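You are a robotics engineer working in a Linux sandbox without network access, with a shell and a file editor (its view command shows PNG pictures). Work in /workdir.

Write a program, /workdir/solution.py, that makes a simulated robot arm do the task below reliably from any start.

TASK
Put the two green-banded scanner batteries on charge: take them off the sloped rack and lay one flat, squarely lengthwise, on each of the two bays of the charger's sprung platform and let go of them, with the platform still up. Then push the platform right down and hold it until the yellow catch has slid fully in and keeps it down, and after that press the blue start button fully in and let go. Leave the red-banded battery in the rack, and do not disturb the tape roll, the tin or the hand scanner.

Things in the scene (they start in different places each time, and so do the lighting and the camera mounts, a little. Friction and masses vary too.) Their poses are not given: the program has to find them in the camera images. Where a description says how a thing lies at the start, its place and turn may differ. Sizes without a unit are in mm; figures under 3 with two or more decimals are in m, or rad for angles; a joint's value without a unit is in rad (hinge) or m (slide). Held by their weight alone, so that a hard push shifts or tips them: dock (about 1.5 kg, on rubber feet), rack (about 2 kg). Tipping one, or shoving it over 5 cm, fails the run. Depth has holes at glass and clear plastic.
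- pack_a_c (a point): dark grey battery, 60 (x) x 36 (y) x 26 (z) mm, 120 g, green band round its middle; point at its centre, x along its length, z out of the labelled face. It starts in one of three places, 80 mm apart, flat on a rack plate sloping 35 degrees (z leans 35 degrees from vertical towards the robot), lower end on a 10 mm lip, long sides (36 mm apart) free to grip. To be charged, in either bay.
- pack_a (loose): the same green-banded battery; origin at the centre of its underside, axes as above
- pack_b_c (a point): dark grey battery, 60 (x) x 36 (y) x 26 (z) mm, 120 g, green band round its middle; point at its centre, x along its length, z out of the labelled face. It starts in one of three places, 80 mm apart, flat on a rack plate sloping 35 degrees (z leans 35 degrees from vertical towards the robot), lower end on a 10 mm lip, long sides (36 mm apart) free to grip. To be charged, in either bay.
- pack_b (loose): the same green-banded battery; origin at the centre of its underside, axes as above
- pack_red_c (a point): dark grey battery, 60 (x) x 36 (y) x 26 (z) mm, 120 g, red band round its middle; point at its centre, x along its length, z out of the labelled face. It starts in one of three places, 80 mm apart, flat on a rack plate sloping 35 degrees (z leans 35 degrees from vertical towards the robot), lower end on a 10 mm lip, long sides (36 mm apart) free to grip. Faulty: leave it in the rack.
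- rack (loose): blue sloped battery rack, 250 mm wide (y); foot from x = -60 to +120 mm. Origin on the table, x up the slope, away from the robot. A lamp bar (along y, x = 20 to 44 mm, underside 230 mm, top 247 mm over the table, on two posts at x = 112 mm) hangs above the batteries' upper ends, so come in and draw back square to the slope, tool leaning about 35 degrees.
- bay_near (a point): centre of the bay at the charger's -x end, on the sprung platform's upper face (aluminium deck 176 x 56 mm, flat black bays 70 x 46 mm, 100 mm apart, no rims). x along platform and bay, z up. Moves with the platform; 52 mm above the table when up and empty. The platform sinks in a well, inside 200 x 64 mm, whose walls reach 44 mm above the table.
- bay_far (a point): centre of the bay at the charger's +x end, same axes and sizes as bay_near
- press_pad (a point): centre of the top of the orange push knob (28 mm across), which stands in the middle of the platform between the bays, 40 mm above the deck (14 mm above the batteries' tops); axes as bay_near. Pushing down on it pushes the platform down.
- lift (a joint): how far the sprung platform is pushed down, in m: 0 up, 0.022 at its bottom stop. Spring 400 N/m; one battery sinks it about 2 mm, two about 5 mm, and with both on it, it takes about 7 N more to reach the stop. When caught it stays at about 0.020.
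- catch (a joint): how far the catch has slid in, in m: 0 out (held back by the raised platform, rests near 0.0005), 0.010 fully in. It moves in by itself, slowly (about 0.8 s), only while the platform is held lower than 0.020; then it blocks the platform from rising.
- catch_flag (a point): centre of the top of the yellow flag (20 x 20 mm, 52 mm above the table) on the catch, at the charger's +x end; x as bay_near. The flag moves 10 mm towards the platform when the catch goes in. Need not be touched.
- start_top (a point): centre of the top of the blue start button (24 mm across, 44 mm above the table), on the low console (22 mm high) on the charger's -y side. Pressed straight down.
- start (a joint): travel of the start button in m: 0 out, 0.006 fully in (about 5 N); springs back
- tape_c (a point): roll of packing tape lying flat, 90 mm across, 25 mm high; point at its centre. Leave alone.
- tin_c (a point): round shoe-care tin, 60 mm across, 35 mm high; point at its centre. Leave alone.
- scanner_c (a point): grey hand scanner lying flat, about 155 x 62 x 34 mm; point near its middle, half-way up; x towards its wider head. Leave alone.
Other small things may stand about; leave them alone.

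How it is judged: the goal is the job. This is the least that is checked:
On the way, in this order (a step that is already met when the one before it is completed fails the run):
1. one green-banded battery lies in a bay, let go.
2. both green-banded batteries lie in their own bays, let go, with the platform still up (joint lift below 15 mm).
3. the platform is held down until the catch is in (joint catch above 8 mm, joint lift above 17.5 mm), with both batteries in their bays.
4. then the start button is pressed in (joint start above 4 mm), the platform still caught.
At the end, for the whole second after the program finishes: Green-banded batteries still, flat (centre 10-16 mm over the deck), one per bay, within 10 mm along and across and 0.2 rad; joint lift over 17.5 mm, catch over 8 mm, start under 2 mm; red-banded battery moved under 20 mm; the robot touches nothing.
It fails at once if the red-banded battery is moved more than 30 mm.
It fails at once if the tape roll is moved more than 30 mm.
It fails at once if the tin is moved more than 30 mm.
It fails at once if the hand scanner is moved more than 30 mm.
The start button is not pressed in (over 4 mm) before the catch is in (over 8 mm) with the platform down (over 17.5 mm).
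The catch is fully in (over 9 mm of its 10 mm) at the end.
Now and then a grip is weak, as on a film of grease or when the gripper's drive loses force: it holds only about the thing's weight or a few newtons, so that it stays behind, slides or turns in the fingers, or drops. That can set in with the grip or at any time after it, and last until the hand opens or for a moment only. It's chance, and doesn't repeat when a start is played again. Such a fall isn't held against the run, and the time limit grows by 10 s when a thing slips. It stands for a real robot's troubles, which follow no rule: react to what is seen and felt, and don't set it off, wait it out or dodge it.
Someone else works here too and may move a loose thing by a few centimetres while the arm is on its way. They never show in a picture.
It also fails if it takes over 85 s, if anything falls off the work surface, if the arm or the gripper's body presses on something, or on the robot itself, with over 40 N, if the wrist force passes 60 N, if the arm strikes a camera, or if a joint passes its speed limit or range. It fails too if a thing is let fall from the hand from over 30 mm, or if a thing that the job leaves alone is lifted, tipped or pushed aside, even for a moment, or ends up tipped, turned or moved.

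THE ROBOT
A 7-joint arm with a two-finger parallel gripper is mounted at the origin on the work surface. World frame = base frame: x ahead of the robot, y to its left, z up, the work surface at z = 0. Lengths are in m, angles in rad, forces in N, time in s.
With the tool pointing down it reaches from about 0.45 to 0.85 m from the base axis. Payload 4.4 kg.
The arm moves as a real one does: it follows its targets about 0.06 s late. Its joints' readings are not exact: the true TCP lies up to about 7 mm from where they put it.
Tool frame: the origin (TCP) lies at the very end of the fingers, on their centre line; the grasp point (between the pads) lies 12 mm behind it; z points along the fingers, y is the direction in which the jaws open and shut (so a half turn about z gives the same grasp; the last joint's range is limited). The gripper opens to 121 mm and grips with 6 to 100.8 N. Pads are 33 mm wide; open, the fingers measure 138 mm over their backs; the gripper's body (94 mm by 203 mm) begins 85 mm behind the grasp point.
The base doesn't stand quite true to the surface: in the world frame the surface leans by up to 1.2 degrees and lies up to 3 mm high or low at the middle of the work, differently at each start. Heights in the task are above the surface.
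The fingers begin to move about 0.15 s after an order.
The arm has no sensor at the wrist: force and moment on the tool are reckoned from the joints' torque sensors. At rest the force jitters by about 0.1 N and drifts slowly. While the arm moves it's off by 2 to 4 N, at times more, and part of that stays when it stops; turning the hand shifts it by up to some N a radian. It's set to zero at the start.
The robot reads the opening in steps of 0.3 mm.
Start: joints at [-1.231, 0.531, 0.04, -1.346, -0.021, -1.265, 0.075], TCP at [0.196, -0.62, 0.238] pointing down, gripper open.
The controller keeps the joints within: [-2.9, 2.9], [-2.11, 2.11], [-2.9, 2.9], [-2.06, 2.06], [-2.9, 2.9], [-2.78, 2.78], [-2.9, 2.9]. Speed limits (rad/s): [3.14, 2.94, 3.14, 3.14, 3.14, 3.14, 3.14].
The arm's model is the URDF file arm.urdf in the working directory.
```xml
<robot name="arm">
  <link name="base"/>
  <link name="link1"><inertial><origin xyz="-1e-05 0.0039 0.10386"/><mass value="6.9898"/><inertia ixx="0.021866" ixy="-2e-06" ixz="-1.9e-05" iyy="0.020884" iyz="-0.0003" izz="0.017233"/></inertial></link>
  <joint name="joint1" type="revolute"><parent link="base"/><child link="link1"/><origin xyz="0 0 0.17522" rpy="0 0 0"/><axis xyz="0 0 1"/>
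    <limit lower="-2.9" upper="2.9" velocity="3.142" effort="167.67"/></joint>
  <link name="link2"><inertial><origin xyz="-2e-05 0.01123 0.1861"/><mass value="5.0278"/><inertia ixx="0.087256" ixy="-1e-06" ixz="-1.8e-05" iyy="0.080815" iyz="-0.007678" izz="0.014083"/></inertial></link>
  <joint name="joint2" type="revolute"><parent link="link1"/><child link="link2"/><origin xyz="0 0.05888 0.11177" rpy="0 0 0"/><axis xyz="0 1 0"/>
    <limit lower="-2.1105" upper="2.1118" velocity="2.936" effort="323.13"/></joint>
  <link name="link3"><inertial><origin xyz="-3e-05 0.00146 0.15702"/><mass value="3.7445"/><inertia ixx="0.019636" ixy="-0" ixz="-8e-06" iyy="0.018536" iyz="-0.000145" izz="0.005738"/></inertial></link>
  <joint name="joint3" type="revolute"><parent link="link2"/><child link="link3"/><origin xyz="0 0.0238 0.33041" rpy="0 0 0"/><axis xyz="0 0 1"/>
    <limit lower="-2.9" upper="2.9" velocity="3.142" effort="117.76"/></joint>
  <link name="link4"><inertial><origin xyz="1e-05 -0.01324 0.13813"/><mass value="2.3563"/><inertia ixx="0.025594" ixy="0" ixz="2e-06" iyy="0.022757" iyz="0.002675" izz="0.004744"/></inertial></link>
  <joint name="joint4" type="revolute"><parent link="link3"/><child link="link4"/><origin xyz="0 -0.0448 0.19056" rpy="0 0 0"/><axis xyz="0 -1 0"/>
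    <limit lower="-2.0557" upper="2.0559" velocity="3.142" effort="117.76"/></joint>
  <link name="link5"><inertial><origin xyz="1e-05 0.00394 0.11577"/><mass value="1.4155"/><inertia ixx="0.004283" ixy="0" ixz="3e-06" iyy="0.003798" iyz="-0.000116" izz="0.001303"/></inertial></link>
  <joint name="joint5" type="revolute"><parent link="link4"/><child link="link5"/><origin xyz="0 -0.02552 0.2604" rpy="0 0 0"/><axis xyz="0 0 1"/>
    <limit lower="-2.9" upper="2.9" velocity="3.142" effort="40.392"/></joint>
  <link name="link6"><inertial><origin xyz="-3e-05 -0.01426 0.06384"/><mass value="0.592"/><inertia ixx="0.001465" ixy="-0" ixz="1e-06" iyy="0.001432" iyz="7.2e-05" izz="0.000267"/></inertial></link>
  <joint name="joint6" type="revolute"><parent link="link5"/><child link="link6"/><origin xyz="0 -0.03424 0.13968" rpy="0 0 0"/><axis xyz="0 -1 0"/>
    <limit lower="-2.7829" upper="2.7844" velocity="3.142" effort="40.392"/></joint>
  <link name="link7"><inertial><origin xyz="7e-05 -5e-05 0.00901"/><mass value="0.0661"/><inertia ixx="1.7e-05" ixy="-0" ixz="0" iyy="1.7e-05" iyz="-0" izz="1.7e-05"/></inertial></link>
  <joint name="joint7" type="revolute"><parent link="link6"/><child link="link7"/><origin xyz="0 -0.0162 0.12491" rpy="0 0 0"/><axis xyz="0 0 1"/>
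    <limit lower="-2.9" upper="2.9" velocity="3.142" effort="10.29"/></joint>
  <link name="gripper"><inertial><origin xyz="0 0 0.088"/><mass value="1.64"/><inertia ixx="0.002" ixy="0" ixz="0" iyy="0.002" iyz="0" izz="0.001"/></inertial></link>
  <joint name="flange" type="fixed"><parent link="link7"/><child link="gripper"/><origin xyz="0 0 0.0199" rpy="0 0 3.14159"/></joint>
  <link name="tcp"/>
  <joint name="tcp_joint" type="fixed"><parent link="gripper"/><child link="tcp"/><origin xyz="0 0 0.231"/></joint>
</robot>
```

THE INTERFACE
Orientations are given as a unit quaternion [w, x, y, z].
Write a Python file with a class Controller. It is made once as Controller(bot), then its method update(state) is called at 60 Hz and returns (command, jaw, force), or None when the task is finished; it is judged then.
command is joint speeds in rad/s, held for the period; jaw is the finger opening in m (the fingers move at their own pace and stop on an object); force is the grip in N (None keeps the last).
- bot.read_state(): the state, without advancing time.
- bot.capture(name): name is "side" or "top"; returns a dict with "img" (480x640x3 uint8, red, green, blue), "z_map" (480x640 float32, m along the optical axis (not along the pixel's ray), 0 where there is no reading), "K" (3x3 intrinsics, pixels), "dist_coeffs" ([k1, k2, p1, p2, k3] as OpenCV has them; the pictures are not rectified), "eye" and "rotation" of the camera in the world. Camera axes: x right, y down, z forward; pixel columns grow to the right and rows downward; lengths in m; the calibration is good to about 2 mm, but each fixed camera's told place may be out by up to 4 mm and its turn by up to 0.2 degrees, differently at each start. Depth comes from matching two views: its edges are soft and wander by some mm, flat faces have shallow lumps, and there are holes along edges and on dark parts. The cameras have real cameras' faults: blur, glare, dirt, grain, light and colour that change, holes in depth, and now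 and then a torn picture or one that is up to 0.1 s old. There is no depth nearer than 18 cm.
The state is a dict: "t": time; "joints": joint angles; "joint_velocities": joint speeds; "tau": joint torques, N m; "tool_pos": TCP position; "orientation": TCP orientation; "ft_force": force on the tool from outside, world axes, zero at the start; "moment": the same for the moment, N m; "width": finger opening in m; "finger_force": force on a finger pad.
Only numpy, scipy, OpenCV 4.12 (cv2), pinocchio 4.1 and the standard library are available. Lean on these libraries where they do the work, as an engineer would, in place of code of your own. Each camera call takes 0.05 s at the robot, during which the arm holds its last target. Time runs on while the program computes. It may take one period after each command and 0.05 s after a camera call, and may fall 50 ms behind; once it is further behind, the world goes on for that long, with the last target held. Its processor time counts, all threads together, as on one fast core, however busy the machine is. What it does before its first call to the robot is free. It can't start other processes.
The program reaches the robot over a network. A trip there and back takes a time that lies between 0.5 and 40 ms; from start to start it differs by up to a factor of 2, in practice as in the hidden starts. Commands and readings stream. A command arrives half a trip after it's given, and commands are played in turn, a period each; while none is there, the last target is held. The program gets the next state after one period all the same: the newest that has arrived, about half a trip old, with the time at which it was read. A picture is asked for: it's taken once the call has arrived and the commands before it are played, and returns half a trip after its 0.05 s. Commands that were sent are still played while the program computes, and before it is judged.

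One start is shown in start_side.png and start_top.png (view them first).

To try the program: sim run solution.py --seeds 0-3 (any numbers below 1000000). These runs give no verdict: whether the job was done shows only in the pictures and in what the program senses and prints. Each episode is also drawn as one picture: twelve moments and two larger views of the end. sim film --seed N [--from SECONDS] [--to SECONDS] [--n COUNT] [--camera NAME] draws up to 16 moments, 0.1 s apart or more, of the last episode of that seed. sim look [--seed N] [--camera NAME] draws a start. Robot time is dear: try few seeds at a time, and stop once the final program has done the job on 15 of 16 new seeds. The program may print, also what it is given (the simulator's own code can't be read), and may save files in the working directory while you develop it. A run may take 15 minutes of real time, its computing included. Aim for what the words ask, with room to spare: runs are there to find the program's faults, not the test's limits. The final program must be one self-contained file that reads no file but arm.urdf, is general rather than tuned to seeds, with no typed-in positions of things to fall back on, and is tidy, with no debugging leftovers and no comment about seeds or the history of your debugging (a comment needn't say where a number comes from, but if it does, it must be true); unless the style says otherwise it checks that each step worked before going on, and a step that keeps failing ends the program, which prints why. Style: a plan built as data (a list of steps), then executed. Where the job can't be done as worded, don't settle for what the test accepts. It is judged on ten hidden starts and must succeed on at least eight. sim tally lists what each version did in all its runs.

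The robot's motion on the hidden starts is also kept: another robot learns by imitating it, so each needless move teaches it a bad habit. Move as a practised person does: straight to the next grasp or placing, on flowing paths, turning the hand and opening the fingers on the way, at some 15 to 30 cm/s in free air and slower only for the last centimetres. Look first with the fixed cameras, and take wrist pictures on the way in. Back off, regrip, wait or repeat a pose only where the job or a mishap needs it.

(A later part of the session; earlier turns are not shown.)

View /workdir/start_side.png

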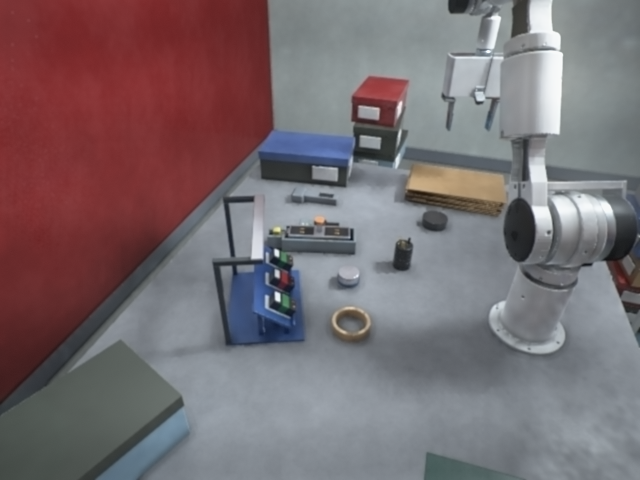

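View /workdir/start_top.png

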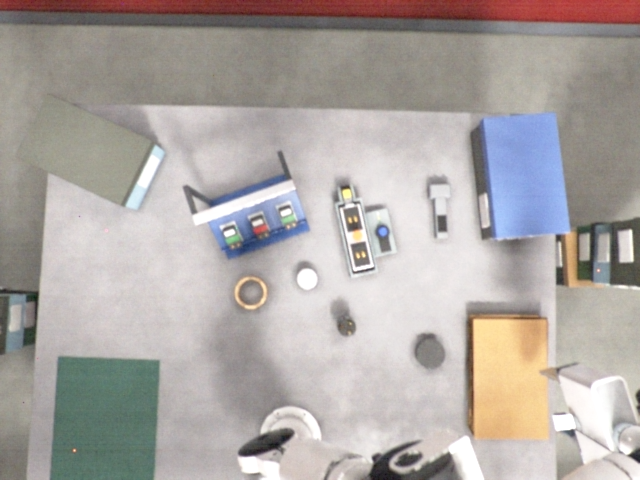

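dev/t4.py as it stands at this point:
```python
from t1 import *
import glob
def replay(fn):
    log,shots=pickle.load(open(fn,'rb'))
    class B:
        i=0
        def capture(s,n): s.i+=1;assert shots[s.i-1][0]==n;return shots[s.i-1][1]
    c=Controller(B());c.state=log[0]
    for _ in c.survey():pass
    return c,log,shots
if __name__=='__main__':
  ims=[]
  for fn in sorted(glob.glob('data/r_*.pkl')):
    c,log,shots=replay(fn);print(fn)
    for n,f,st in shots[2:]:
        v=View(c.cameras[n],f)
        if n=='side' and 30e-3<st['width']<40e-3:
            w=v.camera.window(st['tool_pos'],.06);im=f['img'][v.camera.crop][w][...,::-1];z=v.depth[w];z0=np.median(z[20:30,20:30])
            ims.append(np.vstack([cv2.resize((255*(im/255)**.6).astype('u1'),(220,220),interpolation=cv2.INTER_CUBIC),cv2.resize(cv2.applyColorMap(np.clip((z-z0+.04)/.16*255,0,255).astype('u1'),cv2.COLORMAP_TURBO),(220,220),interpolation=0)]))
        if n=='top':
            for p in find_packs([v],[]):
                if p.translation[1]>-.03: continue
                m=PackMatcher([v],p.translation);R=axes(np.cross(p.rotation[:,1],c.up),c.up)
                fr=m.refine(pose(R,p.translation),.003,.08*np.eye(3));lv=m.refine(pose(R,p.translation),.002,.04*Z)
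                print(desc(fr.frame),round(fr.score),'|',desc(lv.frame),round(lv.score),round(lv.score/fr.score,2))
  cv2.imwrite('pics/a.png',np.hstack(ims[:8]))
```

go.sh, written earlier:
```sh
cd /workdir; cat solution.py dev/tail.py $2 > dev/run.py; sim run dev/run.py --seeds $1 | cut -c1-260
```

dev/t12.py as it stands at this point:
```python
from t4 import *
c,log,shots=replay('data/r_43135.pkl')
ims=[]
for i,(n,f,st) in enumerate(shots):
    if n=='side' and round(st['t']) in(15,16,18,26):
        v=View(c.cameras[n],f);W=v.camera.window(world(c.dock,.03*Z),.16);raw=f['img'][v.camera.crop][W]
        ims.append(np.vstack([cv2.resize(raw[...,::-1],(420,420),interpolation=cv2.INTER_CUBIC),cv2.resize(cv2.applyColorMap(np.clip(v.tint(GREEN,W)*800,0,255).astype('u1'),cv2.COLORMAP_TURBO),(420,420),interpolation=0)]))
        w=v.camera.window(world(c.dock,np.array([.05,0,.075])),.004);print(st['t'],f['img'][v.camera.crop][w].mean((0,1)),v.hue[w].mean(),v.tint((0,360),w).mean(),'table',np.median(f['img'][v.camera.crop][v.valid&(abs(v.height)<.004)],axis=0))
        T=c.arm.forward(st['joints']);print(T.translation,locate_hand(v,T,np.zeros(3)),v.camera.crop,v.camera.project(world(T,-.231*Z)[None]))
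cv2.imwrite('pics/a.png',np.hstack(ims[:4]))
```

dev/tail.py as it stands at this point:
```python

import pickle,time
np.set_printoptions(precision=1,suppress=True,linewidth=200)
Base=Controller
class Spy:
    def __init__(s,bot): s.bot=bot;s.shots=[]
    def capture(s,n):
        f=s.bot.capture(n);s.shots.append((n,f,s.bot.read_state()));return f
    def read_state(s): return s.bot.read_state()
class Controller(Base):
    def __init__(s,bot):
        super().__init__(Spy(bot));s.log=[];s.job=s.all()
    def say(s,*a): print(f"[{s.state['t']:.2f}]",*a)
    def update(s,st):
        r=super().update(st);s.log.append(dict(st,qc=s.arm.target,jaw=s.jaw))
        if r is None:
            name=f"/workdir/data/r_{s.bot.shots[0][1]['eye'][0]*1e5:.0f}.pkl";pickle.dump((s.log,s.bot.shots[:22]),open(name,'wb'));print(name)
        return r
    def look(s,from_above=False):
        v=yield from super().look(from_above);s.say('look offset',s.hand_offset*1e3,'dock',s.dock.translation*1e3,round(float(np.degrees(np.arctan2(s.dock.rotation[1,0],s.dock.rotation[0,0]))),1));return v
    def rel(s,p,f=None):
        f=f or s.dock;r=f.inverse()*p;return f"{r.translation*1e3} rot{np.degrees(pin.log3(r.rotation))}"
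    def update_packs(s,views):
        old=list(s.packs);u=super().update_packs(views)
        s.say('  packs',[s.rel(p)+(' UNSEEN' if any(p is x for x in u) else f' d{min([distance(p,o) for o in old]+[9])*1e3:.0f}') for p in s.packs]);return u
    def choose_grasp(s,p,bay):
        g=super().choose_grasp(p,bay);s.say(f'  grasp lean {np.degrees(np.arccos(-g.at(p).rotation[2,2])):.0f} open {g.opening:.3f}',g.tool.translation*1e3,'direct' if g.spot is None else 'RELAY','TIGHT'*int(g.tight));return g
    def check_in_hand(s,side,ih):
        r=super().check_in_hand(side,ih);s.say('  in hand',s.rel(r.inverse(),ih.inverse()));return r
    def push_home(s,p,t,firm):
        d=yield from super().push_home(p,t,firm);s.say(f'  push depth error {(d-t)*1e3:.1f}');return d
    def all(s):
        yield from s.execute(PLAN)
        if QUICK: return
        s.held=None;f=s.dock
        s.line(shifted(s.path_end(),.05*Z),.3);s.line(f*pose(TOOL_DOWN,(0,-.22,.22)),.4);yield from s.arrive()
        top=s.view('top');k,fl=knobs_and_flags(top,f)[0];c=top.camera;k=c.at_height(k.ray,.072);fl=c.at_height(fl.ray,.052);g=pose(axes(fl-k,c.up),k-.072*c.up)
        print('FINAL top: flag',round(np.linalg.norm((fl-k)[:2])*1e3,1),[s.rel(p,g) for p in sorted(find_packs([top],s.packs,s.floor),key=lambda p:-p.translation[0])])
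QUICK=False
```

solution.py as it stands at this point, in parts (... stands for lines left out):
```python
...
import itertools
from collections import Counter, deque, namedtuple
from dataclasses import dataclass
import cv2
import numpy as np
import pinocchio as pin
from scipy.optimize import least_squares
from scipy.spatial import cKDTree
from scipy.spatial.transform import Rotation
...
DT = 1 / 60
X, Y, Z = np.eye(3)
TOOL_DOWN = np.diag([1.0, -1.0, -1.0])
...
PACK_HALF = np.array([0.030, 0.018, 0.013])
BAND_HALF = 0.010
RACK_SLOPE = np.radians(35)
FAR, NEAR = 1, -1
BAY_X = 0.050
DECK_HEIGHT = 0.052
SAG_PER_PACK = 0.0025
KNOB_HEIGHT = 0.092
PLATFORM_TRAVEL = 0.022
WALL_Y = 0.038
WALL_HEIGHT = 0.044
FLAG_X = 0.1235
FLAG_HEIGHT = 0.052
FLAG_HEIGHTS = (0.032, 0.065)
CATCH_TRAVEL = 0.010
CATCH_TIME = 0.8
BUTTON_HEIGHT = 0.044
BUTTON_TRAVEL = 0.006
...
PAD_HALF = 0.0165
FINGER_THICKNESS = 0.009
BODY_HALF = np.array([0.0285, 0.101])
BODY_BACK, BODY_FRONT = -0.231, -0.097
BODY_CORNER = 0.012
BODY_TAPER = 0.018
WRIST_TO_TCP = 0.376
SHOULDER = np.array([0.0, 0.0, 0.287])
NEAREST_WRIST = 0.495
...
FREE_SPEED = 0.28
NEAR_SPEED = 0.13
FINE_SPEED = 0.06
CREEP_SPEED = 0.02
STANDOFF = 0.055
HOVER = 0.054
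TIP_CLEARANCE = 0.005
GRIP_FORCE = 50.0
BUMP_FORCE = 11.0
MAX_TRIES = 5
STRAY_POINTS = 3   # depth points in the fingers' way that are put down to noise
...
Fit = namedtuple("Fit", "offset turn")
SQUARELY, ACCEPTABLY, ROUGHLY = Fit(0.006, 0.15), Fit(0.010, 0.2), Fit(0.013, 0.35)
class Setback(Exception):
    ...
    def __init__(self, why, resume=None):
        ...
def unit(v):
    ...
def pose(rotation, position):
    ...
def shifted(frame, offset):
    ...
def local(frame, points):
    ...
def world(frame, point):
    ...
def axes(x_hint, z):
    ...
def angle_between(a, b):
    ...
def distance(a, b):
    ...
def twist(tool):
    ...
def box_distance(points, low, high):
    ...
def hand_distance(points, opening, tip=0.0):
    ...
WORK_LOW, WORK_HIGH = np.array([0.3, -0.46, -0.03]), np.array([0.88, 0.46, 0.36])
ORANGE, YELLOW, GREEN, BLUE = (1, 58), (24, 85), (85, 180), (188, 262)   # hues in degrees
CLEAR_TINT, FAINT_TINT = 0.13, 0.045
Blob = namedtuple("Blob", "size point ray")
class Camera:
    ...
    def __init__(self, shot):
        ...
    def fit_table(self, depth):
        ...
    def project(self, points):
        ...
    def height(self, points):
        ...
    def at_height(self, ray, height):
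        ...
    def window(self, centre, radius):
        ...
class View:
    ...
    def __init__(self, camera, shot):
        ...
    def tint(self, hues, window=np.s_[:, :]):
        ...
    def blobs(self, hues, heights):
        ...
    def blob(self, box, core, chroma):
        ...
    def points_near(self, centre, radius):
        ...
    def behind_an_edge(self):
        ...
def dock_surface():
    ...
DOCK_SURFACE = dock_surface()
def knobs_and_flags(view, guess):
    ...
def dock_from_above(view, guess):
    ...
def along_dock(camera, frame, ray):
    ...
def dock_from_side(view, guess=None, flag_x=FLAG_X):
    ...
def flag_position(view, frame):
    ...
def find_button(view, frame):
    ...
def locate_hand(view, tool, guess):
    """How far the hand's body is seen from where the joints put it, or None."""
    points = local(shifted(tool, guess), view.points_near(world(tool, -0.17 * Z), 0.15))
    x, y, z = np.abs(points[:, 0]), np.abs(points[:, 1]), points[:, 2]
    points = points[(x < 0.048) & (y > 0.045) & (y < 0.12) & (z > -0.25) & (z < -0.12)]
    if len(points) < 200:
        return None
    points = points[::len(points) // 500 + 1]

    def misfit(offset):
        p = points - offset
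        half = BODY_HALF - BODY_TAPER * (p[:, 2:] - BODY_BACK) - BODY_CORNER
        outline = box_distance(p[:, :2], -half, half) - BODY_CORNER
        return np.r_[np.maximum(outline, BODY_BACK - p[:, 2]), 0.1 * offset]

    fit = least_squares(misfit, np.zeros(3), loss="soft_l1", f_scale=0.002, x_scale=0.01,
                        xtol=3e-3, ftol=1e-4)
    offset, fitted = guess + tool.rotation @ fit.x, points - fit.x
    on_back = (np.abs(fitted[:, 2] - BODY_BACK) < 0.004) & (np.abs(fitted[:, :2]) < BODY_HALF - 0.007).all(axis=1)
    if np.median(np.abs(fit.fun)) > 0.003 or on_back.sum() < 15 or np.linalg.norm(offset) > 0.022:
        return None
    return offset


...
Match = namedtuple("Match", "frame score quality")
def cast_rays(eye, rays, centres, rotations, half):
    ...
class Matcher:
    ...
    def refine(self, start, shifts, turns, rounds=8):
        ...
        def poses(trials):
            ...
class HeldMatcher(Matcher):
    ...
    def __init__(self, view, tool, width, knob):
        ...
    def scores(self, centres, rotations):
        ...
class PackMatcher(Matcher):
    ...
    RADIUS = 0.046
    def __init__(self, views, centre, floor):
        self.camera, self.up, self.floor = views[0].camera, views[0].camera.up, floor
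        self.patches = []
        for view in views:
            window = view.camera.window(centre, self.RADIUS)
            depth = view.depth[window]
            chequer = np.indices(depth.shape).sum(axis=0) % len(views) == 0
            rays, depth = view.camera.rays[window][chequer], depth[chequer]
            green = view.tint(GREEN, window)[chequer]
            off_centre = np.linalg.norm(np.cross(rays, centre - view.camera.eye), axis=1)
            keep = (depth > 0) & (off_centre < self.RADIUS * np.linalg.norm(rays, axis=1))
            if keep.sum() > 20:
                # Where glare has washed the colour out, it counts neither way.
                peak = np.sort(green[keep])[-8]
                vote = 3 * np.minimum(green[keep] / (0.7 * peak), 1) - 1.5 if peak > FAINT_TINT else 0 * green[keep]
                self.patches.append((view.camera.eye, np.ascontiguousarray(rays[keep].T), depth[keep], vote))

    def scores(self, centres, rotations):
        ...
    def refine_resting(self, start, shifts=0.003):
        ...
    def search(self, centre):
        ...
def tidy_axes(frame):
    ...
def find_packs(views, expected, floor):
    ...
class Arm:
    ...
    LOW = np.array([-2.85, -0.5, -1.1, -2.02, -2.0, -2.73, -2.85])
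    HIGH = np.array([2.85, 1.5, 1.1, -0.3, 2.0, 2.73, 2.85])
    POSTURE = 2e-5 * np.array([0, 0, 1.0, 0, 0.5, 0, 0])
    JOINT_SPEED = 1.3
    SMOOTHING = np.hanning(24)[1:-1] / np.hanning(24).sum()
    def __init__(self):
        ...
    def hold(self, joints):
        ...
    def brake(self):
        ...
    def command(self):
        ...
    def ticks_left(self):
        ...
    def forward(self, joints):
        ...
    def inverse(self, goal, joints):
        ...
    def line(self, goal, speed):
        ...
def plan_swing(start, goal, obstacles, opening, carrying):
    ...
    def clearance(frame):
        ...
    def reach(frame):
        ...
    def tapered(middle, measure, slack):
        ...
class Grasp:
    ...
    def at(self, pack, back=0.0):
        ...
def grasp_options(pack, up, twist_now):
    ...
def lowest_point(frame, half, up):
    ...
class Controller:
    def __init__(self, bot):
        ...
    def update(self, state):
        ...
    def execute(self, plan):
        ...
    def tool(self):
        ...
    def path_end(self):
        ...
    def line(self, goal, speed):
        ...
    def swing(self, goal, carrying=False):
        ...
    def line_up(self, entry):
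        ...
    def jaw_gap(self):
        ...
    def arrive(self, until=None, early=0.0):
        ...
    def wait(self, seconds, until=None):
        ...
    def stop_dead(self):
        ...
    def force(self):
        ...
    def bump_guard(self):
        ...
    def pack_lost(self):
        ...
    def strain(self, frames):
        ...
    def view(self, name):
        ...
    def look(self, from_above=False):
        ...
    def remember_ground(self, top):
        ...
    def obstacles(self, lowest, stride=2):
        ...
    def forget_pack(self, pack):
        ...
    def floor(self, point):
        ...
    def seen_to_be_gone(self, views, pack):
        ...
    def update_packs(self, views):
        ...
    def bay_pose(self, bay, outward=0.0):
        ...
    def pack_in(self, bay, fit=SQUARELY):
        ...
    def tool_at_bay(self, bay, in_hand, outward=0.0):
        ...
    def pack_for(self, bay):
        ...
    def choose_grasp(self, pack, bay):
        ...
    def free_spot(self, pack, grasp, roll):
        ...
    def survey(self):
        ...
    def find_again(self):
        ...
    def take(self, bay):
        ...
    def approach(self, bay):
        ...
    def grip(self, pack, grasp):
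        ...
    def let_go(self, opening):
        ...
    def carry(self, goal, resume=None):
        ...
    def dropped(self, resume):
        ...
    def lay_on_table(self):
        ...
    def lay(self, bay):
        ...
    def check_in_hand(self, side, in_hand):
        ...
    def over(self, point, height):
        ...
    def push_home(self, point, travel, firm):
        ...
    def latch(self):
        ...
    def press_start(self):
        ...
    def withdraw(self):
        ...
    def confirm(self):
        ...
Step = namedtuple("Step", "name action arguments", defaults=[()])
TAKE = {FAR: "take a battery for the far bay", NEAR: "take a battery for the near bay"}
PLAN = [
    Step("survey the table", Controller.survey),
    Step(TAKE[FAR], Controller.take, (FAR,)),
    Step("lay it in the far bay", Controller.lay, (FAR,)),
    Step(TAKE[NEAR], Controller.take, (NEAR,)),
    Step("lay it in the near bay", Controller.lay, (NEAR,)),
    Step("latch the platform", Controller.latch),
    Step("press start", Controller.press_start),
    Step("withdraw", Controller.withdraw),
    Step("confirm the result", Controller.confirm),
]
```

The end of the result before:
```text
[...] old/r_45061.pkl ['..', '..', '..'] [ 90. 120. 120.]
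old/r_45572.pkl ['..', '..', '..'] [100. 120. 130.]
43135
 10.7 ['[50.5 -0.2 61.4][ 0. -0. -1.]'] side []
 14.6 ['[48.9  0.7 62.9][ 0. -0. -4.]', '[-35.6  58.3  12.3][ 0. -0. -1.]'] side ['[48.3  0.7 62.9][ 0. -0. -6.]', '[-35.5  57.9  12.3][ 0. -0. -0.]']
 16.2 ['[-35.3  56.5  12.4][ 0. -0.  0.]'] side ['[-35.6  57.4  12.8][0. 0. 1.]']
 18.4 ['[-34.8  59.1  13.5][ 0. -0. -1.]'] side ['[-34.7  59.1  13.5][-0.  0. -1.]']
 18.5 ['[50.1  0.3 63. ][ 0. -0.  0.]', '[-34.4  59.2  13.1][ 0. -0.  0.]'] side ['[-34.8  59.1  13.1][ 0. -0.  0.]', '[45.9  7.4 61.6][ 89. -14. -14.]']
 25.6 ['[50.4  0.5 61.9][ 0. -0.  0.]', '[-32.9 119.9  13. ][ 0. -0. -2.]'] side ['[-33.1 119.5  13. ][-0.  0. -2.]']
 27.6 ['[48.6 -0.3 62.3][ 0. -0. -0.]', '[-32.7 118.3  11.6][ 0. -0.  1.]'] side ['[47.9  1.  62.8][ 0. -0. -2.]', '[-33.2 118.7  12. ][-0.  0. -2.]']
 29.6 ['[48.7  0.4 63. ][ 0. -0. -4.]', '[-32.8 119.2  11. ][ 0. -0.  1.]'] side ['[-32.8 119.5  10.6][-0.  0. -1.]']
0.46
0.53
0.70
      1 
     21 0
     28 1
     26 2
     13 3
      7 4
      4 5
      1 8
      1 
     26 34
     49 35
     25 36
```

```bash
cd /workdir; cat > dev/t14.py <<'E'
from t4 import *
c,log,shots=replay('data/r_43135.pkl')
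o=S.PackMatcher.search
def w(s,ce):
    m=o(s,ce);print('     at',local(c.dock,ce)*1e3,'floor',s.floor,desc(c.dock.inverse()*m.frame),round(m.score),round(m.quality,2));return m
S.PackMatcher.search=w
for i,(n,f,st) in enumerate(shots):
    if n=='top' and round(st['t']) in(16,18):
        print(st['t']);V=[View(c.cameras['top'],f),View(c.cameras['side'],shots[i+1][1])];find_packs(V,[],c.floor)
E
python3 dev/t14.py
```

```text
16.25
     at [50.1  2.3 67.8] floor 0.047 [49.4  1.7 63.3] yaw -0.6 tilt 0.0 roll 0.1 290 0.92
     at [-33.6  58.7  18.7] floor 0.0 [-33.8  57.5  12.4] yaw -0.6 tilt 0.0 roll 0.1 283 0.9
18.3833
     at [50.   2.8 68.7] floor 0.047 [49.9  1.3 63.9] yaw -2.6 tilt 0.0 roll 0.1 243 0.94
     at [-35.7  73.8  15.6] floor 0.0 [-34.4  59.4  13.5] yaw -1.4 tilt 0.0 roll 0.1 180 1.04
```

```bash
cd /workdir; wc solution.py; awk 'length>110' solution.py; sed -n '/^class Controller/,$p' solution.py
```

```text
 1283  6669 60474 solution.py
    on_back = (np.abs(fitted[:, 2] - BODY_BACK) < 0.004) & (np.abs(fitted[:, :2]) < BODY_HALF - 0.007).all(axis=1)
                vote = 3 * np.minimum(green[keep] / (0.7 * peak), 1) - 1.5 if peak > FAINT_TINT else 0 * green[keep]
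                match = PackMatcher(views, pack.translation, self.floor(pack.translation)).refine_resting(pack)
class Controller:
    def __init__(self, bot):
        self.arm = Arm()
        self.bot = bot
        self.state = None
        self.forces = deque(maxlen=3)
        self.jaw = None
        self.cameras = {}
        self.hand_offset = np.zeros(3)   # the hand as seen minus the hand as the joints have it
        self.dock = self.button = self.up = None
        self.latched = False
        self.ground = None               # the top camera's points, remembered behind the arm
        self.packs = []                  # poses of the batteries that are not in the hand
        self.held = None                 # the grasp on the battery in the hand
        self.blocked = []                # tool poses on the way to which the hand met something
        self.job = self.execute(PLAN)

    def update(self, state):
        self.state = state
        self.forces.append(state["ft_force"])
        if self.arm.target is None:
            self.arm.target = np.array(state["joints"])
            self.arm.hold(self.arm.target)
            self.jaw = state["width"]
        if next(self.job, "over") == "over":
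            return None
        return self.arm.command(), self.jaw, GRIP_FORCE

    def execute(self, plan):
        names = [step.name for step in plan]
        failures, index = Counter(), 0
        while index < len(plan):
            step = plan[index]
            try:
                yield from step.action(self, *step.arguments)
                index += 1
            except Setback as setback:
                print(f"{self.state['t']:.1f} s, {step.name}: {setback}")
                failures[step.name] += 1
                yield from self.arrive()
                if failures[step.name] >= MAX_TRIES:
                    print(f"Giving up: '{step.name}' failed {MAX_TRIES} times.")
                    return
                index = names.index(setback.resume or step.name)
        print(f"Batteries on charge after {self.state['t']:.1f} s.")

    # ------------------------------------------------------------------ moving

    def tool(self):
        """Where the hand is now."""
        return shifted(self.arm.forward(self.state["joints"]), self.hand_offset)

    def path_end(self):
        return shifted(self.arm.forward(self.arm.last), self.hand_offset)

    def line(self, goal, speed):
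        self.arm.line(shifted(goal, -self.hand_offset), speed)

    def swing(self, goal, carrying=False):
        """Queue a free-air move that slows down into `goal`."""
        path = plan_swing(self.path_end(), goal, self.obstacles(0.05), self.jaw_gap(), carrying)
        for frame in path[:-1]:
            self.line(frame, FREE_SPEED)
            yield
        last = self.path_end()
        remaining = np.linalg.norm(goal.translation - last.translation)
        if remaining > 0.03:
            self.line(pin.SE3.Interpolate(goal, last, 0.02 / remaining), FREE_SPEED)
        self.line(goal, NEAR_SPEED)

    def line_up(self, entry):
        """Queue a move to the start of a straight way in; a large correction is not cut short."""
        off = distance(entry, self.path_end()) > 0.016
        self.line(entry, NEAR_SPEED)
        if off:
            yield from self.arrive(early=0.2)

    def jaw_gap(self):
        return self.held.width if self.held else self.jaw

    def arrive(self, until=None, early=0.0):
        """Let the queued motion play; returns True if `until` came true first."""
        while self.arm.ticks_left() * DT > early:
            if until and until():
                return True
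            yield
        return False

    def wait(self, seconds, until=None):
        for _ in range(round(seconds / DT)):
            if until and until():
                return True
            yield
        return False

    def stop_dead(self):
        self.arm.hold(self.arm.target)

    def force(self):
        return np.mean(self.forces, axis=0)

    def bump_guard(self):
        start = self.force()
        return lambda: np.linalg.norm(self.force() - start) > BUMP_FORCE

    def pack_lost(self):
        return self.state["width"] < self.held.width - 0.006

    def strain(self, frames):
        """How contorted the arm is at the worst of these poses; None if one is out of reach."""
        strain = 0.0
        for frame in frames:
            heading = np.arctan2(frame.translation[1], frame.translation[0])
            joints, error = self.arm.inverse(shifted(frame, -self.hand_offset),
                                             np.array([heading, 0.5, 0, -1.8, 0, -0.7, 0]))
            if error > 0.001:
                return None
            strain = max(strain, np.hypot(joints[2], joints[4]))
        return strain

    # ------------------------------------------------------------------ looking

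    def view(self, name):
        shot = self.bot.capture(name)
        if name not in self.cameras:
            self.cameras[name] = Camera(shot)
        return View(self.cameras[name], shot)

    def look(self, from_above=False):
        """Take pictures at a standstill and locate the hand and the charger in them."""
        views = [self.view("top")] if from_above else []
        if not from_above:
            yield from self.wait(0.08)
        for _ in range(3):
            side = self.view("side")
            self.state = self.bot.read_state()
            offset = locate_hand(side, self.arm.forward(self.state["joints"]), self.hand_offset)
            if offset is not None:
                self.hand_offset = offset
                break
            yield
        if from_above and distance(self.tool(), self.dock) > 0.18:
            self.dock = dock_from_above(views[0], self.dock) or self.dock
        else:
            self.dock = dock_from_side(side, self.dock, FLAG_X - self.latched * CATCH_TRAVEL) or self.dock
        if from_above:
            self.remember_ground(views[0])
        return views + [side]

    def remember_ground(self, top):
        usable = top.valid & ~top.behind_an_edge()
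        if self.ground is None:
            self.ground = np.where((usable & (top.height < 0.27))[..., None], top.points, np.nan)
            return
        arm = (top.height > 0.135) & (top.depth > 0)
        tool = self.tool()
        window = top.camera.window(tool.translation, 0.12)
        arm[window] |= box_distance(local(tool, top.points[window]), (-0.025, -0.07, -0.2),
                                    (0.025, 0.07, 0.005)) < 0
        fresh = top.valid & (cv2.dilate(arm.astype(np.uint8), np.ones((7, 7), np.uint8)) == 0)
        self.ground[fresh] = np.where(usable[fresh, None], top.points[fresh], np.nan)

    def obstacles(self, lowest, stride=2):
        points = self.ground[::stride, ::stride].reshape(-1, 3)
        charger = DOCK_SURFACE @ self.dock.rotation.T + self.dock.translation
        points = np.vstack([points[np.isfinite(points[:, 0])], charger])
        return points[self.cameras["top"].height(points) > lowest]

    def forget_pack(self, pack):
        self.packs = [other for other in self.packs if other is not pack]
        patch = self.ground[self.cameras["top"].window(pack.translation, 0.05)]
        patch[box_distance(local(pack, patch), -PACK_HALF, PACK_HALF) < 0.007] = np.nan

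    def floor(self, point):
        """The lowest that a battery at this point can lie: on the deck or on the table."""
        x, y, z = np.abs(local(self.dock, point))
        if x > 0.075 or y > 0.03 or z < 0.035:
            return 0.0
        return DECK_HEIGHT - (PLATFORM_TRAVEL if self.latched else 2 * SAG_PER_PACK)

    def seen_to_be_gone(self, views, pack):
        matcher = PackMatcher(views, pack.translation, 0.0)
        (score,), (area,) = matcher.scores(pack.translation[None], pack.rotation[None])
        return area > 40 and score < 0.2 * area

    def update_packs(self, views):
        """Take over what is seen; returns the batteries that were not, whose old poses stay."""
        seen = find_packs(views, self.packs, self.floor)
        for pack in self.packs:
            if len(seen) < 2 and all(distance(pack, new) > 0.03 for new in seen):
                match = PackMatcher(views, pack.translation, self.floor(pack.translation)).refine_resting(pack)
                if match.quality > 0.35 and match.score > 40:
                    seen.append(match.frame)
        unseen = list(self.packs)
        while unseen and len(unseen) + len(seen) > 2 or any(
                distance(old, new) < 0.03 for old in unseen for new in seen):
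            nearest = min(unseen, key=lambda old: min(distance(old, new) for new in seen))
            unseen = [old for old in unseen if old is not nearest]
        self.packs = seen + unseen
        return unseen

    # ------------------------------------------------------------------ bays

    def bay_pose(self, bay, outward=0.0):
        """A battery resting in a bay."""
        load = 1 + (self.pack_in(-bay, ROUGHLY) is not None)
        height = DECK_HEIGHT - load * SAG_PER_PACK + PACK_HALF[2]
        return self.dock * pose(np.eye(3), (bay * (BAY_X + outward), 0, height))

    def pack_in(self, bay, fit=SQUARELY):
        """The battery that lies flat in a bay, if any."""
        for pack in self.packs:
            x, y, z = local(self.dock, pack.translation)
            relative = np.abs(self.dock.rotation.T @ pack.rotation)
            if (max(abs(x - bay * BAY_X), abs(y)) < fit.offset and 0.030 < z < 0.072
                    and relative[1, 0] < np.sin(fit.turn) and relative[2, 2] > 0.975):
                return pack
        return None

    def tool_at_bay(self, bay, in_hand, outward=0.0):
        """The tool pose that lays a battery in a bay; `in_hand` is the tool in the battery's frame."""
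        half_turn = np.eye(3) if in_hand.rotation[0, 0] > 0 else np.diag([-1.0, -1.0, 1.0])
        return self.bay_pose(bay, outward) * pose(half_turn, np.zeros(3)) * in_hand

    def pack_for(self, bay):
        """The battery to fetch: one that is not yet seated, whichever is nearest the bay."""
        seated = self.pack_in(-bay, ROUGHLY)
        loose = [pack for pack in self.packs if pack is not seated]
        return min(loose, key=lambda pack: distance(pack, self.bay_pose(bay)))

    # ------------------------------------------------------------------ grasp planning

    def choose_grasp(self, pack, bay):
        """The squarest grasp that is clear of other things and leaves the arm at ease."""
        points = self.obstacles(0.007, stride=1)
        points = points[np.linalg.norm(points - pack.translation, axis=1) < 0.28]
        points = local(pack, points)
        points = points[box_distance(points, -PACK_HALF, PACK_HALF) > 0.005]
        points = points[(np.linalg.norm(points, axis=1) < 0.08) | (np.arange(len(points)) % 5 == 0)]
        options = grasp_options(pack, self.up, twist(self.path_end()))
        best, best_roll, least, strains = None, None, 9.0, {}
        for cost, grasp, roll in sorted(options, key=lambda option: option[0]):
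            if cost >= least:
                break
            gaps = hand_distance(local(grasp.tool, points), grasp.opening, tip=-0.007)
            cost += 0.15 * max(np.clip(1 - gaps / 0.005, 0, 3).sum() - STRAY_POINTS, 0)
            cost += sum(distance(grasp.at(pack), frame) < 0.005 for frame in self.blocked)
            if cost >= least:
                continue
            key = grasp.tool.rotation.tobytes()
            if key not in strains:
                release = (self.tool_at_bay(bay, grasp.tool) if roll is None
                           else self.free_spot(pack, grasp, roll))
                strains[key] = release and self.strain([grasp.at(pack, STANDOFF), grasp.at(pack), release])
            if strains[key] is not None and cost + max(strains[key] - 0.55, 0) < least:
                best, least, best_roll = grasp, cost + max(strains[key] - 0.55, 0), roll
        if best is not None and best_roll is not None:
            best.spot = self.free_spot(pack, best, best_roll)
            best = best.spot and best
        if best is None:
            raise Setback("no clear grasp on the battery")
        others = points[box_distance(points, -PACK_HALF, PACK_HALF) > 0.011]
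        gaps = hand_distance(local(best.tool, others), best.opening, tip=-0.013)
        best.tight = (gaps < 0.008).sum() > STRAY_POINTS
        return best

    def free_spot(self, pack, grasp, roll):
        """Tool pose that puts an awkward battery down on free table, broad face underneath."""
        tool = pack * grasp.tool
        jaw = tool.rotation[:, 1]
        level = axes(np.cross(jaw, -self.up), -self.up)
        lean = np.arcsin(np.clip(grasp.tool.rotation[:, 0] @ grasp.normal, -1, 1))
        rotation = level @ pin.exp3((-np.sign(lean) * 0.65 if roll else lean) * Y)
        grid = np.mgrid[-0.2:0.201:0.02, -0.2:0.201:0.02].reshape(2, -1).T
        spots = pack.translation[:2] + grid[np.argsort(np.linalg.norm(grid, axis=1))]
        spots = spots[(np.abs(np.linalg.norm(spots, axis=1) - 0.62) < 0.11) & (spots[:, 0] > 0.4)]
        things = self.obstacles(0.012)
        things = things[box_distance(local(pack, things), -PACK_HALF, PACK_HALF) > 0.008]
        spots = spots[cKDTree(things[:, :2]).query(spots)[0] > 0.07]
        for spot in spots[:30]:
            frame = pose(rotation, (*spot, 0))
            bottom = min(lowest_point(frame * grasp.tool.inverse(), PACK_HALF, self.up),
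                         lowest_point(frame, (PAD_HALF, grasp.opening / 2, 0), self.up) - 0.002)
            floor = self.dock.translation @ self.up
            frame = shifted(frame, (floor + 0.003 - bottom) * self.up)
            if hand_distance(local(frame, things), grasp.opening).min() > 0.02:
                return frame
        return None

    # ------------------------------------------------------------------ steps

    def survey(self):
        """Find the charger, its button and both batteries before moving."""
        yield
        self.cameras.clear()
        top_shot, side = self.bot.capture("top"), self.view("side")
        camera = self.cameras["top"] = Camera(top_shot)
        self.up, self.dock = side.camera.up, dock_from_side(side)
        from_above = self.dock and dock_from_above(View(camera, top_shot), self.dock)
        if from_above is None:
            raise Setback("the charger is not seen")
        mismatch = self.dock.translation - from_above.translation
        if np.linalg.norm(mismatch) > 0.022:
            raise Setback("the cameras disagree about the charger")
        camera.eye += mismatch
        top = View(camera, top_shot)
        self.button = find_button(top, shifted(from_above, mismatch))
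        if self.button is None:
            self.button = find_button(side, self.dock)
        self.ground = None
        self.remember_ground(top)
        self.packs = find_packs([top, side], [], self.floor)
        if self.button is None or len(self.packs) < 2:
            raise Setback("the start button or a green-banded battery is not seen")

    def find_again(self):
        """After a mishap: look from here, and from out of the way if a battery stays hidden."""
        yield from self.arrive()
        yield from self.wait(0.3)
        self.update_packs((yield from self.look(from_above=True)))
        if len(self.packs) < 2:
            self.line(shifted(self.path_end(), 0.04 * Z), NEAR_SPEED)
            aside = self.dock * pose(TOOL_DOWN, (0, -0.2, 0.19))
            yield from self.swing(aside)
            yield from self.arrive()
            self.update_packs((yield from self.look(from_above=True)))
        if len(self.packs) < 2:
            raise Setback("a battery is nowhere to be seen")

    def take(self, bay):
        """Pick up a battery for this bay and draw it back square to what it lay on."""
        if len(self.packs) < 2:
            yield from self.find_again()
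        while self.pack_in(bay) is None and self.held is None:
            pack, grasp = yield from self.approach(bay)
            if pack is None:
                return
            yield from self.grip(pack, grasp)
            if grasp.spot is not None:
                yield from self.lay_on_table()

    def approach(self, bay):
        """Go to just short of the battery and look again, since it may have been moved."""
        pack = self.pack_for(bay)
        grasp = self.choose_grasp(pack, bay)
        self.jaw = grasp.opening
        yield from self.swing(grasp.at(pack, STANDOFF))
        yield from self.arrive()
        other_was_seated = self.pack_in(-bay, ROUGHLY) is not None
        for _ in range(2):
            views = yield from self.look(from_above=True)
            if not any(old is pack for old in self.update_packs(views)):
                break
        else:
            if self.seen_to_be_gone(views, pack):
                self.forget_pack(pack)
                raise Setback("the battery is not where it was")
        if other_was_seated and self.pack_in(-bay, ROUGHLY) is None:
            raise Setback("the other battery does not lie square in its bay", TAKE[-bay])
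        if self.pack_in(bay) is not None:
            return None, None
        now = min(self.packs, key=lambda new: distance(new, pack))
        if distance(now, pack) > 0.005 or angle_between(now.rotation, pack.rotation) > 0.15:
            grasp = self.choose_grasp(now, bay)
            self.jaw = grasp.opening
        if (distance(grasp.at(now, STANDOFF), self.path_end()) > 0.07
                or angle_between(grasp.at(now).rotation, self.path_end().rotation) > 0.6):
            raise Setback("the battery has been moved")
        return now, grasp

    def grip(self, pack, grasp):
        bumped = self.bump_guard()
        yield from self.line_up(grasp.at(pack, STANDOFF - 0.010))
        self.line(grasp.at(pack, 0.015), CREEP_SPEED if grasp.tight else NEAR_SPEED)
        self.line(grasp.at(pack), CREEP_SPEED if grasp.tight else FINE_SPEED)
        if (yield from self.arrive(bumped, early=0.25)):
            self.stop_dead()
            self.blocked.append(grasp.at(pack))
            self.line(grasp.at(pack, STANDOFF), NEAR_SPEED)
            raise Setback("the hand met something on the way in")
        for _ in range(2):
            self.jaw = 0.0
            firm = yield from self.wait(0.8, lambda: self.state["finger_force"] > 0.7 * GRIP_FORCE)
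            if firm:
                break
            print(f"{self.state['t']:.1f} s: the grip is weak, gripping again")
            self.jaw = grasp.width + 0.010
            yield from self.wait(0.35)
        if not firm or abs(self.state["width"] - grasp.width) > 0.004:
            yield from self.let_go(grasp.opening)
            self.line(grasp.at(pack, STANDOFF), NEAR_SPEED)
            raise Setback("the fingers did not close well on the battery")
        self.held = grasp
        self.forget_pack(pack)
        self.line(grasp.at(pack, STANDOFF), NEAR_SPEED)

    def let_go(self, opening):
        self.jaw = opening
        clear = min(opening - 0.003, self.state["width"] + 0.004)
        yield from self.wait(0.6, lambda: self.state["width"] > clear)

    def carry(self, goal, resume=None):
        """Swing the held battery to `goal`; if it slips out, stop and start over."""
        lift_ends = self.state["t"] + len(self.arm.queue) * DT
        lifted = self.path_end()
        yield from self.swing(goal, carrying=True)
        if (yield from self.arrive(self.pack_lost)):
            self.arm.brake()
            if self.state["t"] < lift_ends:
                self.line(lifted, NEAR_SPEED)
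            self.dropped(resume)

    def dropped(self, resume):
        self.jaw, self.held = self.held.opening, None
        raise Setback("the battery slipped out of the fingers", resume)

    def lay_on_table(self):
        """Put an awkwardly lying battery down flat, to be picked up afresh."""
        grasp = self.held
        above = shifted(grasp.spot, STANDOFF * self.up)
        yield from self.carry(above)
        yield from self.look()
        pushed = self.bump_guard()
        self.line(shifted(grasp.spot, 0.012 * self.up), NEAR_SPEED)
        self.line(grasp.spot, CREEP_SPEED)
        if (yield from self.arrive(pushed)):
            self.stop_dead()
        yield from self.let_go(grasp.width + 0.02)
        self.held = None
        self.line(above, NEAR_SPEED)
        raise Setback("the battery lay awkwardly and was put down for a new grip")

    def lay(self, bay):
        """Carry the battery over its bay, look, set it down and let go."""
        if self.held is None:
            return
        in_hand = self.held.tool
        yield from self.carry(shifted(self.tool_at_bay(bay, in_hand, 0.006), HOVER * self.up), TAKE[bay])
        side, = yield from self.look()
        if self.pack_lost():
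            self.dropped(TAKE[bay])
        in_hand = self.check_in_hand(side, in_hand)
        goal = self.tool_at_bay(bay, in_hand, 0.001)
        yield from self.line_up(shifted(self.tool_at_bay(bay, in_hand, 0.006), 0.047 * self.up))
        resting = self.force()[2]
        self.line(shifted(self.tool_at_bay(bay, in_hand, 0.002), 0.012 * self.up), NEAR_SPEED)
        self.line(goal, FINE_SPEED)
        if (yield from self.arrive(lambda: self.pack_lost() or self.force()[2] - resting > 7, 0.12)):
            self.stop_dead()
            if self.pack_lost() or distance(self.tool(), goal) > 0.012:
                self.line(shifted(goal, HOVER * self.up), NEAR_SPEED)
                if self.pack_lost():
                    self.dropped(TAKE[bay])
                raise Setback("the battery met something above the deck")
        yield from self.let_go(self.held.opening)
        self.held = None
        self.packs.append(tidy_axes(goal * in_hand.inverse()))
        self.line(shifted(goal, 0.05 * self.up), 1.4 * NEAR_SPEED)

    def check_in_hand(self, side, in_hand):
        """The grip as it is seen. A battery that has turned is set down on its low edge."""
        tool = self.tool()
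        expected = tool * in_hand.inverse()
        matcher = HeldMatcher(side, tool, self.held.width, world(self.dock, 0.085 * Z))
        slid = matcher.refine(expected, (0.006, 0.001, 0.004), np.zeros(3))
        turned = matcher.refine(slid.frame, (0.005, 0.001, 0.005), 0.35 * Y)
        if turned.score > max(slid.score, 5) + 10:
            print(f"{self.state['t']:.1f} s: the battery has turned in the fingers")
            along = local(expected, turned.frame.translation)[0]
            rise = lowest_point(turned.frame, PACK_HALF, self.up) - lowest_point(expected, PACK_HALF, self.up)
        elif slid.score > 5:
            along, _, rise = local(expected, slid.frame.translation) * (0.85, 1, 1)
        else:
            return in_hand
        return shifted(in_hand, -np.array([along, 0, rise if rise < -0.005 else 0]))

    def over(self, point, height):
        """The tool pose with the fingertips `height` above a point in the charger's frame."""
        return self.dock * pose(TOOL_DOWN, point + height * Z)

    def push_home(self, point, travel, firm):
        """Push with closed fingers until a hard stop; returns how far below `point` it came."""
        resting = self.force()
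        self.line(self.over(point, 0.004), NEAR_SPEED)
        self.line(self.over(point, 0.004 - travel), 0.03)
        self.line(self.over(point, -travel - 0.007), 0.011)
        home = yield from self.arrive(lambda: self.state["ft_force"][2] - resting[2] > firm)
        self.stop_dead()
        depth = point[2] - local(self.dock, self.tool().translation)[2]
        if not home or abs(depth - travel) > 0.005:
            self.line(shifted(self.path_end(), (depth + 0.03) * self.up), NEAR_SPEED)
            yield from self.arrive()
            yield from self.look()
            raise Setback(f"no firm stop at the right depth (pushed {1000 * depth:.0f} mm)")
        return depth

    def latch(self):
        """Check the batteries, hold the platform down until the catch is in, and feel that it stays."""
        knob = KNOB_HEIGHT * Z
        yield from self.arrive(early=0.45)
        self.jaw = 0.0
        yield from self.swing(self.over(knob, 0.025))
        yield from self.arrive()
        for _ in range(2):
            views = yield from self.look()
            unseen = self.update_packs(views)
            wrong = [bay for bay in (FAR, NEAR) if self.pack_in(bay) is None]
            if not unseen and not wrong:
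                break
        else:
            for pack in unseen:
                self.forget_pack(pack)
            raise Setback("a battery does not lie square in its bay", TAKE[FAR])
        flag_out = flag_position(views[0], self.dock) or FLAG_X
        sag = 2 * SAG_PER_PACK
        yield from self.push_home(knob - sag * Z, PLATFORM_TRAVEL - sag, firm=14)
        yield from self.wait(CATCH_TIME)
        for _ in range(8):
            flag = flag_position(self.view("side"), self.dock)
            caught = flag is not None and min(flag - flag_out, flag - FLAG_X) < -0.75 * CATCH_TRAVEL
            yield from self.wait(0.15)
            if caught:
                break
        self.line(shifted(self.path_end(), 0.008 * self.up), FINE_SPEED)
        self.line(self.over(knob, 0.005), NEAR_SPEED)
        clear = knob[2] - PLATFORM_TRAVEL + 0.008
        yield from self.arrive(lambda: local(self.dock, self.tool().translation)[2] > clear)
        if not caught or self.state["finger_force"] > 0.8:
            raise Setback("the catch does not hold the platform")
        self.latched = True
        self.packs = [shifted(pack, (sag + 0.002 - PLATFORM_TRAVEL) * self.up) for pack in self.packs]

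    def press_start(self):
        self.line(self.over(self.button, 0.045), FREE_SPEED * 0.7)
        self.line(self.over(self.button, 0.020), NEAR_SPEED)
        yield from self.arrive(early=0.4)
        yield from self.push_home(self.button, BUTTON_TRAVEL, firm=12)
        yield from self.wait(0.15)

    def withdraw(self):
        self.line(self.over(self.button, 0.010), NEAR_SPEED)
        self.line(self.over(self.button, 0.090), FREE_SPEED * 0.7)
        yield from self.arrive()

    def confirm(self):
        side, = yield from self.look()
        self.update_packs([side])
        if (flag_position(side, self.dock) or FLAG_X) > FLAG_X - 0.5 * CATCH_TRAVEL:
            raise Setback("the catch is not seen to be in")
        if self.pack_in(FAR, ACCEPTABLY) is None or self.pack_in(NEAR, ACCEPTABLY) is None:
            raise Setback("a battery has left its bay")


Step = namedtuple("Step", "name action arguments", defaults=[()])
TAKE = {FAR: "take a battery for the far bay", NEAR: "take a battery for the near bay"}
PLAN = [
    Step("survey the table", Controller.survey),
    Step(TAKE[FAR], Controller.take, (FAR,)),
    Step("lay it in the far bay", Controller.lay, (FAR,)),
    Step(TAKE[NEAR], Controller.take, (NEAR,)),
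    Step("lay it in the near bay", Controller.lay, (NEAR,)),
    Step("latch the platform", Controller.latch),
    Step("press start", Controller.press_start),
    Step("withdraw", Controller.withdraw),
    Step("confirm the result", Controller.confirm),
]
```

```bash
cd /workdir; python3 - <<'E'
s=open('solution.py').read()
def rep(a,b):
    global s
    assert s.count(a)==1,(s.count(a),a)
    s=s.replace(a,b)
def between(a,b,new):
    global s
    i=s.index(a);j=s.index(b,i);s=s[:i]+new+s[j:]
between("    on_back = (","    if np.median(np.abs(fit.fun))","""    inside = (np.abs(fitted[:, :2]) < BODY_HALF - 0.007).all(axis=1)
    on_back = inside & (np.abs(fitted[:, 2] - BODY_BACK) < 0.004)
""")
between("                peak = np.sort(green[keep])[-8]","                self.patches.append","""                peak = max(np.sort(green[keep])[-8], FAINT_TINT)
                vote = (3 * np.minimum(green[keep] / (0.7 * peak), 1) - 1.5) * (peak > FAINT_TINT)
""")
rep("""                match = PackMatcher(views, pack.translation, self.floor(pack.translation)).refine_resting(pack)
""","""                matcher = PackMatcher(views, pack.translation, self.floor(pack.translation))
                match = matcher.refine_resting(pack)
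""")
between("        unseen = list(self.packs)\n","        self.packs = seen + unseen","""        unseen = [old for old in self.packs if all(distance(old, new) > 0.03 for new in seen)]
        unseen.sort(key=lambda old: -min((distance(old, new) for new in seen), default=0))
        unseen = unseen[:2 - len(seen)]
""")
rep('''                strains[key] = release and self.strain([grasp.at(pack, STANDOFF), grasp.at(pack), release])
''','''                strains[key] = (None if release is None else
                                self.strain([grasp.at(pack, STANDOFF), grasp.at(pack), release]))
''')
rep('''            best = best.spot and best
        if best is None:
''','''        if best is None or (best_roll is not None and best.spot is None):
''')
rep('''        from_above = self.dock and dock_from_above(View(camera, top_shot), self.dock)
''','''        from_above = None if self.dock is None else dock_from_above(View(camera, top_shot), self.dock)
''')
between("        for _ in range(8):\n            flag =","        self.line(shifted(self.path_end(), 0.008",'''        for _ in range(8):
            flag = flag_position(self.view("side"), self.dock)
            yield from self.wait(0.15)
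            if flag is not None and flag < flag_out - 0.75 * CATCH_TRAVEL:
                break
''')
rep('''        if not caught or self.state["finger_force"] > 0.8:''','''        if self.state["finger_force"] > 0.8:''')
rep('''        """Push with closed fingers until a hard stop; returns how far below `point` it came."""''','''        """Push down on `point` with closed fingers until a hard stop, due after `travel`."""''')
rep("        return depth\n","")
rep('''    def survey(self):
        """Find the charger, its button and both batteries before moving."""
        yield
''','''    def survey(self):
        """Find the charger, its button and both batteries, and align the two cameras."""
        yield
''')
open('solution.py','w').write(s)
t=open('dev/tail.py').read();a=t.index('    def push_home');b=t.index('    def all');t=t[:a]+t[b:];open('dev/tail.py','w').write(t)
E
cat > dev/weak.py <<'E'
QUICK=True
B2=Controller
class Controller(B2):
    # fake a grip that leaves the battery behind; odd cases also report a low finger force first
    t0=None;n=0;prev=.1
    def update(s,st):
        if s.jaw==0 and s.prev>0:
            s.n+=1
            if s.n==1: s.t0=st['t']
        s.prev=s.jaw if s.jaw is not None else .1
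        fake=s.t0 is not None and s.jaw==0 and s.n==1
        up=fake and s.held is not None and local(s.at,s.tool().translation)[2]<-.019
        if fake and s.held is None: s.at=s.tool()
        if up: s.t0=None;fake=False
        if fake and st['width']<.04: st=dict(st,finger_force=50.,width=.036)
        if s.n==3 and s.jaw==0: st=dict(st,finger_force=min(st['finger_force'],2.))
        r=super().update(st)
        return (r[0],.038,r[2]) if r and s.t0 is not None and s.jaw==0 and s.n==1 else r
E
time bash dev/go.sh 30,33 dev/weak.py | grep -v "look offset"; python3 - <<'E'
import ast,re
s=open('/workdir/solution.py').read()
for n in set(re.findall(r'^(?:def|class) (\w+)|^    def (\w+)',s,re.M)):
    n=n[0] or n[1]
    if len(re.findall(r'\b'+n+r'\b',s))<2: print('unused',n)
for n in re.findall(r'^([A-Z_]+) =',s,re.M):
    if len(re.findall(r'\b'+n+r'\b',s))<2: print('unused',n)
E
```

```text
seed 30: ran (27.79 s, 0.36 s of it while the program computed)
  peaks (forces smoothed over 0.04 s; joint_speed as a share of its limit): {'wrist_N': 22.12, 'joint_speed': 0.43}
  printed:
    [0.02]   grasp lean 26 open 0.066 [ 0.   0.  -5.1] direct 
    [3.92]   packs ['[ 54.4 414.9  76.9] rot[ -0.7 -35.   -2.1] d1', '[ 51.4 334.   75.9] rot[  0.5 -35.    1.6] d1']
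    5.7 s, lay it in the far bay: the battery slipped out of the fingers
    [6.42]   packs ['[ 54.8 415.1  76.7] rot[ -1.1 -35.   -3.3] d0', '[ 52.4 332.6  76.8] rot[ -0.3 -35.   -1.1] d82']
    [6.42]   grasp lean 26 open 0.066 [ 0.   0.  -5.1] direct 
    [7.21]   packs ['[ 53.6 414.9  77.2] rot[ -0.5 -35.   -1.6] d1', '[ 51.  332.5  75.6] rot[  0.  -35.    0.1] d1']
    [10.53]   in hand [1.7 0.  0. ] rot[0. 0. 0.]
    [11.51]   grasp lean 31 open 0.066 [ 0.   0.  -6.6] direct 
    [13.97]   packs ['[ 54.4 415.1  76.5] rot[ -0.8 -35.   -2.6] d1', '[50.3  0.4 63. ] rot[-0.1  0.   1.7] d1']
    15.4 s: the grip is weak, gripping again
    [18.63]   in hand [ 0.  0. -0.] rot[0. 0. 0.]
    [20.61]   packs ['[48.9  1.3 60.2] rot[-0. -0.  3.] d3', '[-51.6  -2.1  59.9] rot[-0.  -0.  -0.2] d2']
    [26.43]   packs ['[48.1  0.2 45. ] rot[-0.  -0.  -4.4] d1', '[-54.   -1.9  46.3] rot[ 0.  -0.   0.3] d3']
    Batteries on charge after 26.4 s.
    /workdir/data/r_43135.pkl
seed 33: ran (26.96 s, 0.24 s of it while the program computed)
  peaks (forces smoothed over 0.04 s; joint_speed as a share of its limit): {'wrist_N': 21.87, 'joint_speed': 0.4}; upsets: ['dock was moved 18 mm at 2.2 s']
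  printed:
    [0.02]   grasp lean 29 open 0.066 [ 0.   0.  -6.6] direct 
    [3.82]   packs ['[ 51.8 352.1  76.9] rot[  9.5 -34.1  30.2] d1', '[ 92.5 282.8  76.7] rot[ 10.4 -34.   32.9] d2']
    5.5 s, lay it in the far bay: the battery slipped out of the fingers
    [6.32]   packs ['[ 49.9 351.5  76.6] rot[  9.8 -34.1  31.2] d0', '[ 91.3 283.3  76. ] rot[ 10.  -34.   31.6] d80']
    [6.32]   grasp lean 34 open 0.066 [ 0.  0. -8.] direct 
    [7.28]   packs ['[ 51.1 351.4  75.7] rot[ 10.2 -34.   32.3] d1', '[ 92.9 283.1  76. ] rot[  9.6 -34.1  30.3] d1']
    [10.52]   in hand [3.5 0.  0. ] rot[0. 0. 0.]
    [11.48]   grasp lean 29 open 0.066 [ 0.   0.  -6.6] direct 
    [13.54]   packs ['[ 50.8 353.9  76.8] rot[  9.9 -34.   31.5] d1', '[51.8  2.4 61.4] rot[ 0.1 -0.1 -0.8] d1']
    15.0 s: the grip is weak, gripping again
    [17.89]   in hand [3.4 0.  0. ] rot[0. 0. 0.]
    [19.86]   packs ['[-48.5  -0.7  59.2] rot[ 0.  -0.  -3.1] d2', '[51.   0.4 58.4] rot[-0.  -0.   2.8] d3']
    [25.59]   packs ['[-49.7   1.1  44.2] rot[ 0.  -0.   0.7] d2', '[51.1  2.4 43.3] rot[-0.  -0.   0.4] d2']
    Batteries on charge after 25.6 s.
    /workdir/data/r_48356.pkl
seed 30 drawn, picture: /workdir/pics/film_85_30.png
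seed 33 drawn, picture: /workdir/pics/film_85_33.png
2 run
unused update

real	1m55.426s
user	0m0.090s
sys	0m0.054s
```

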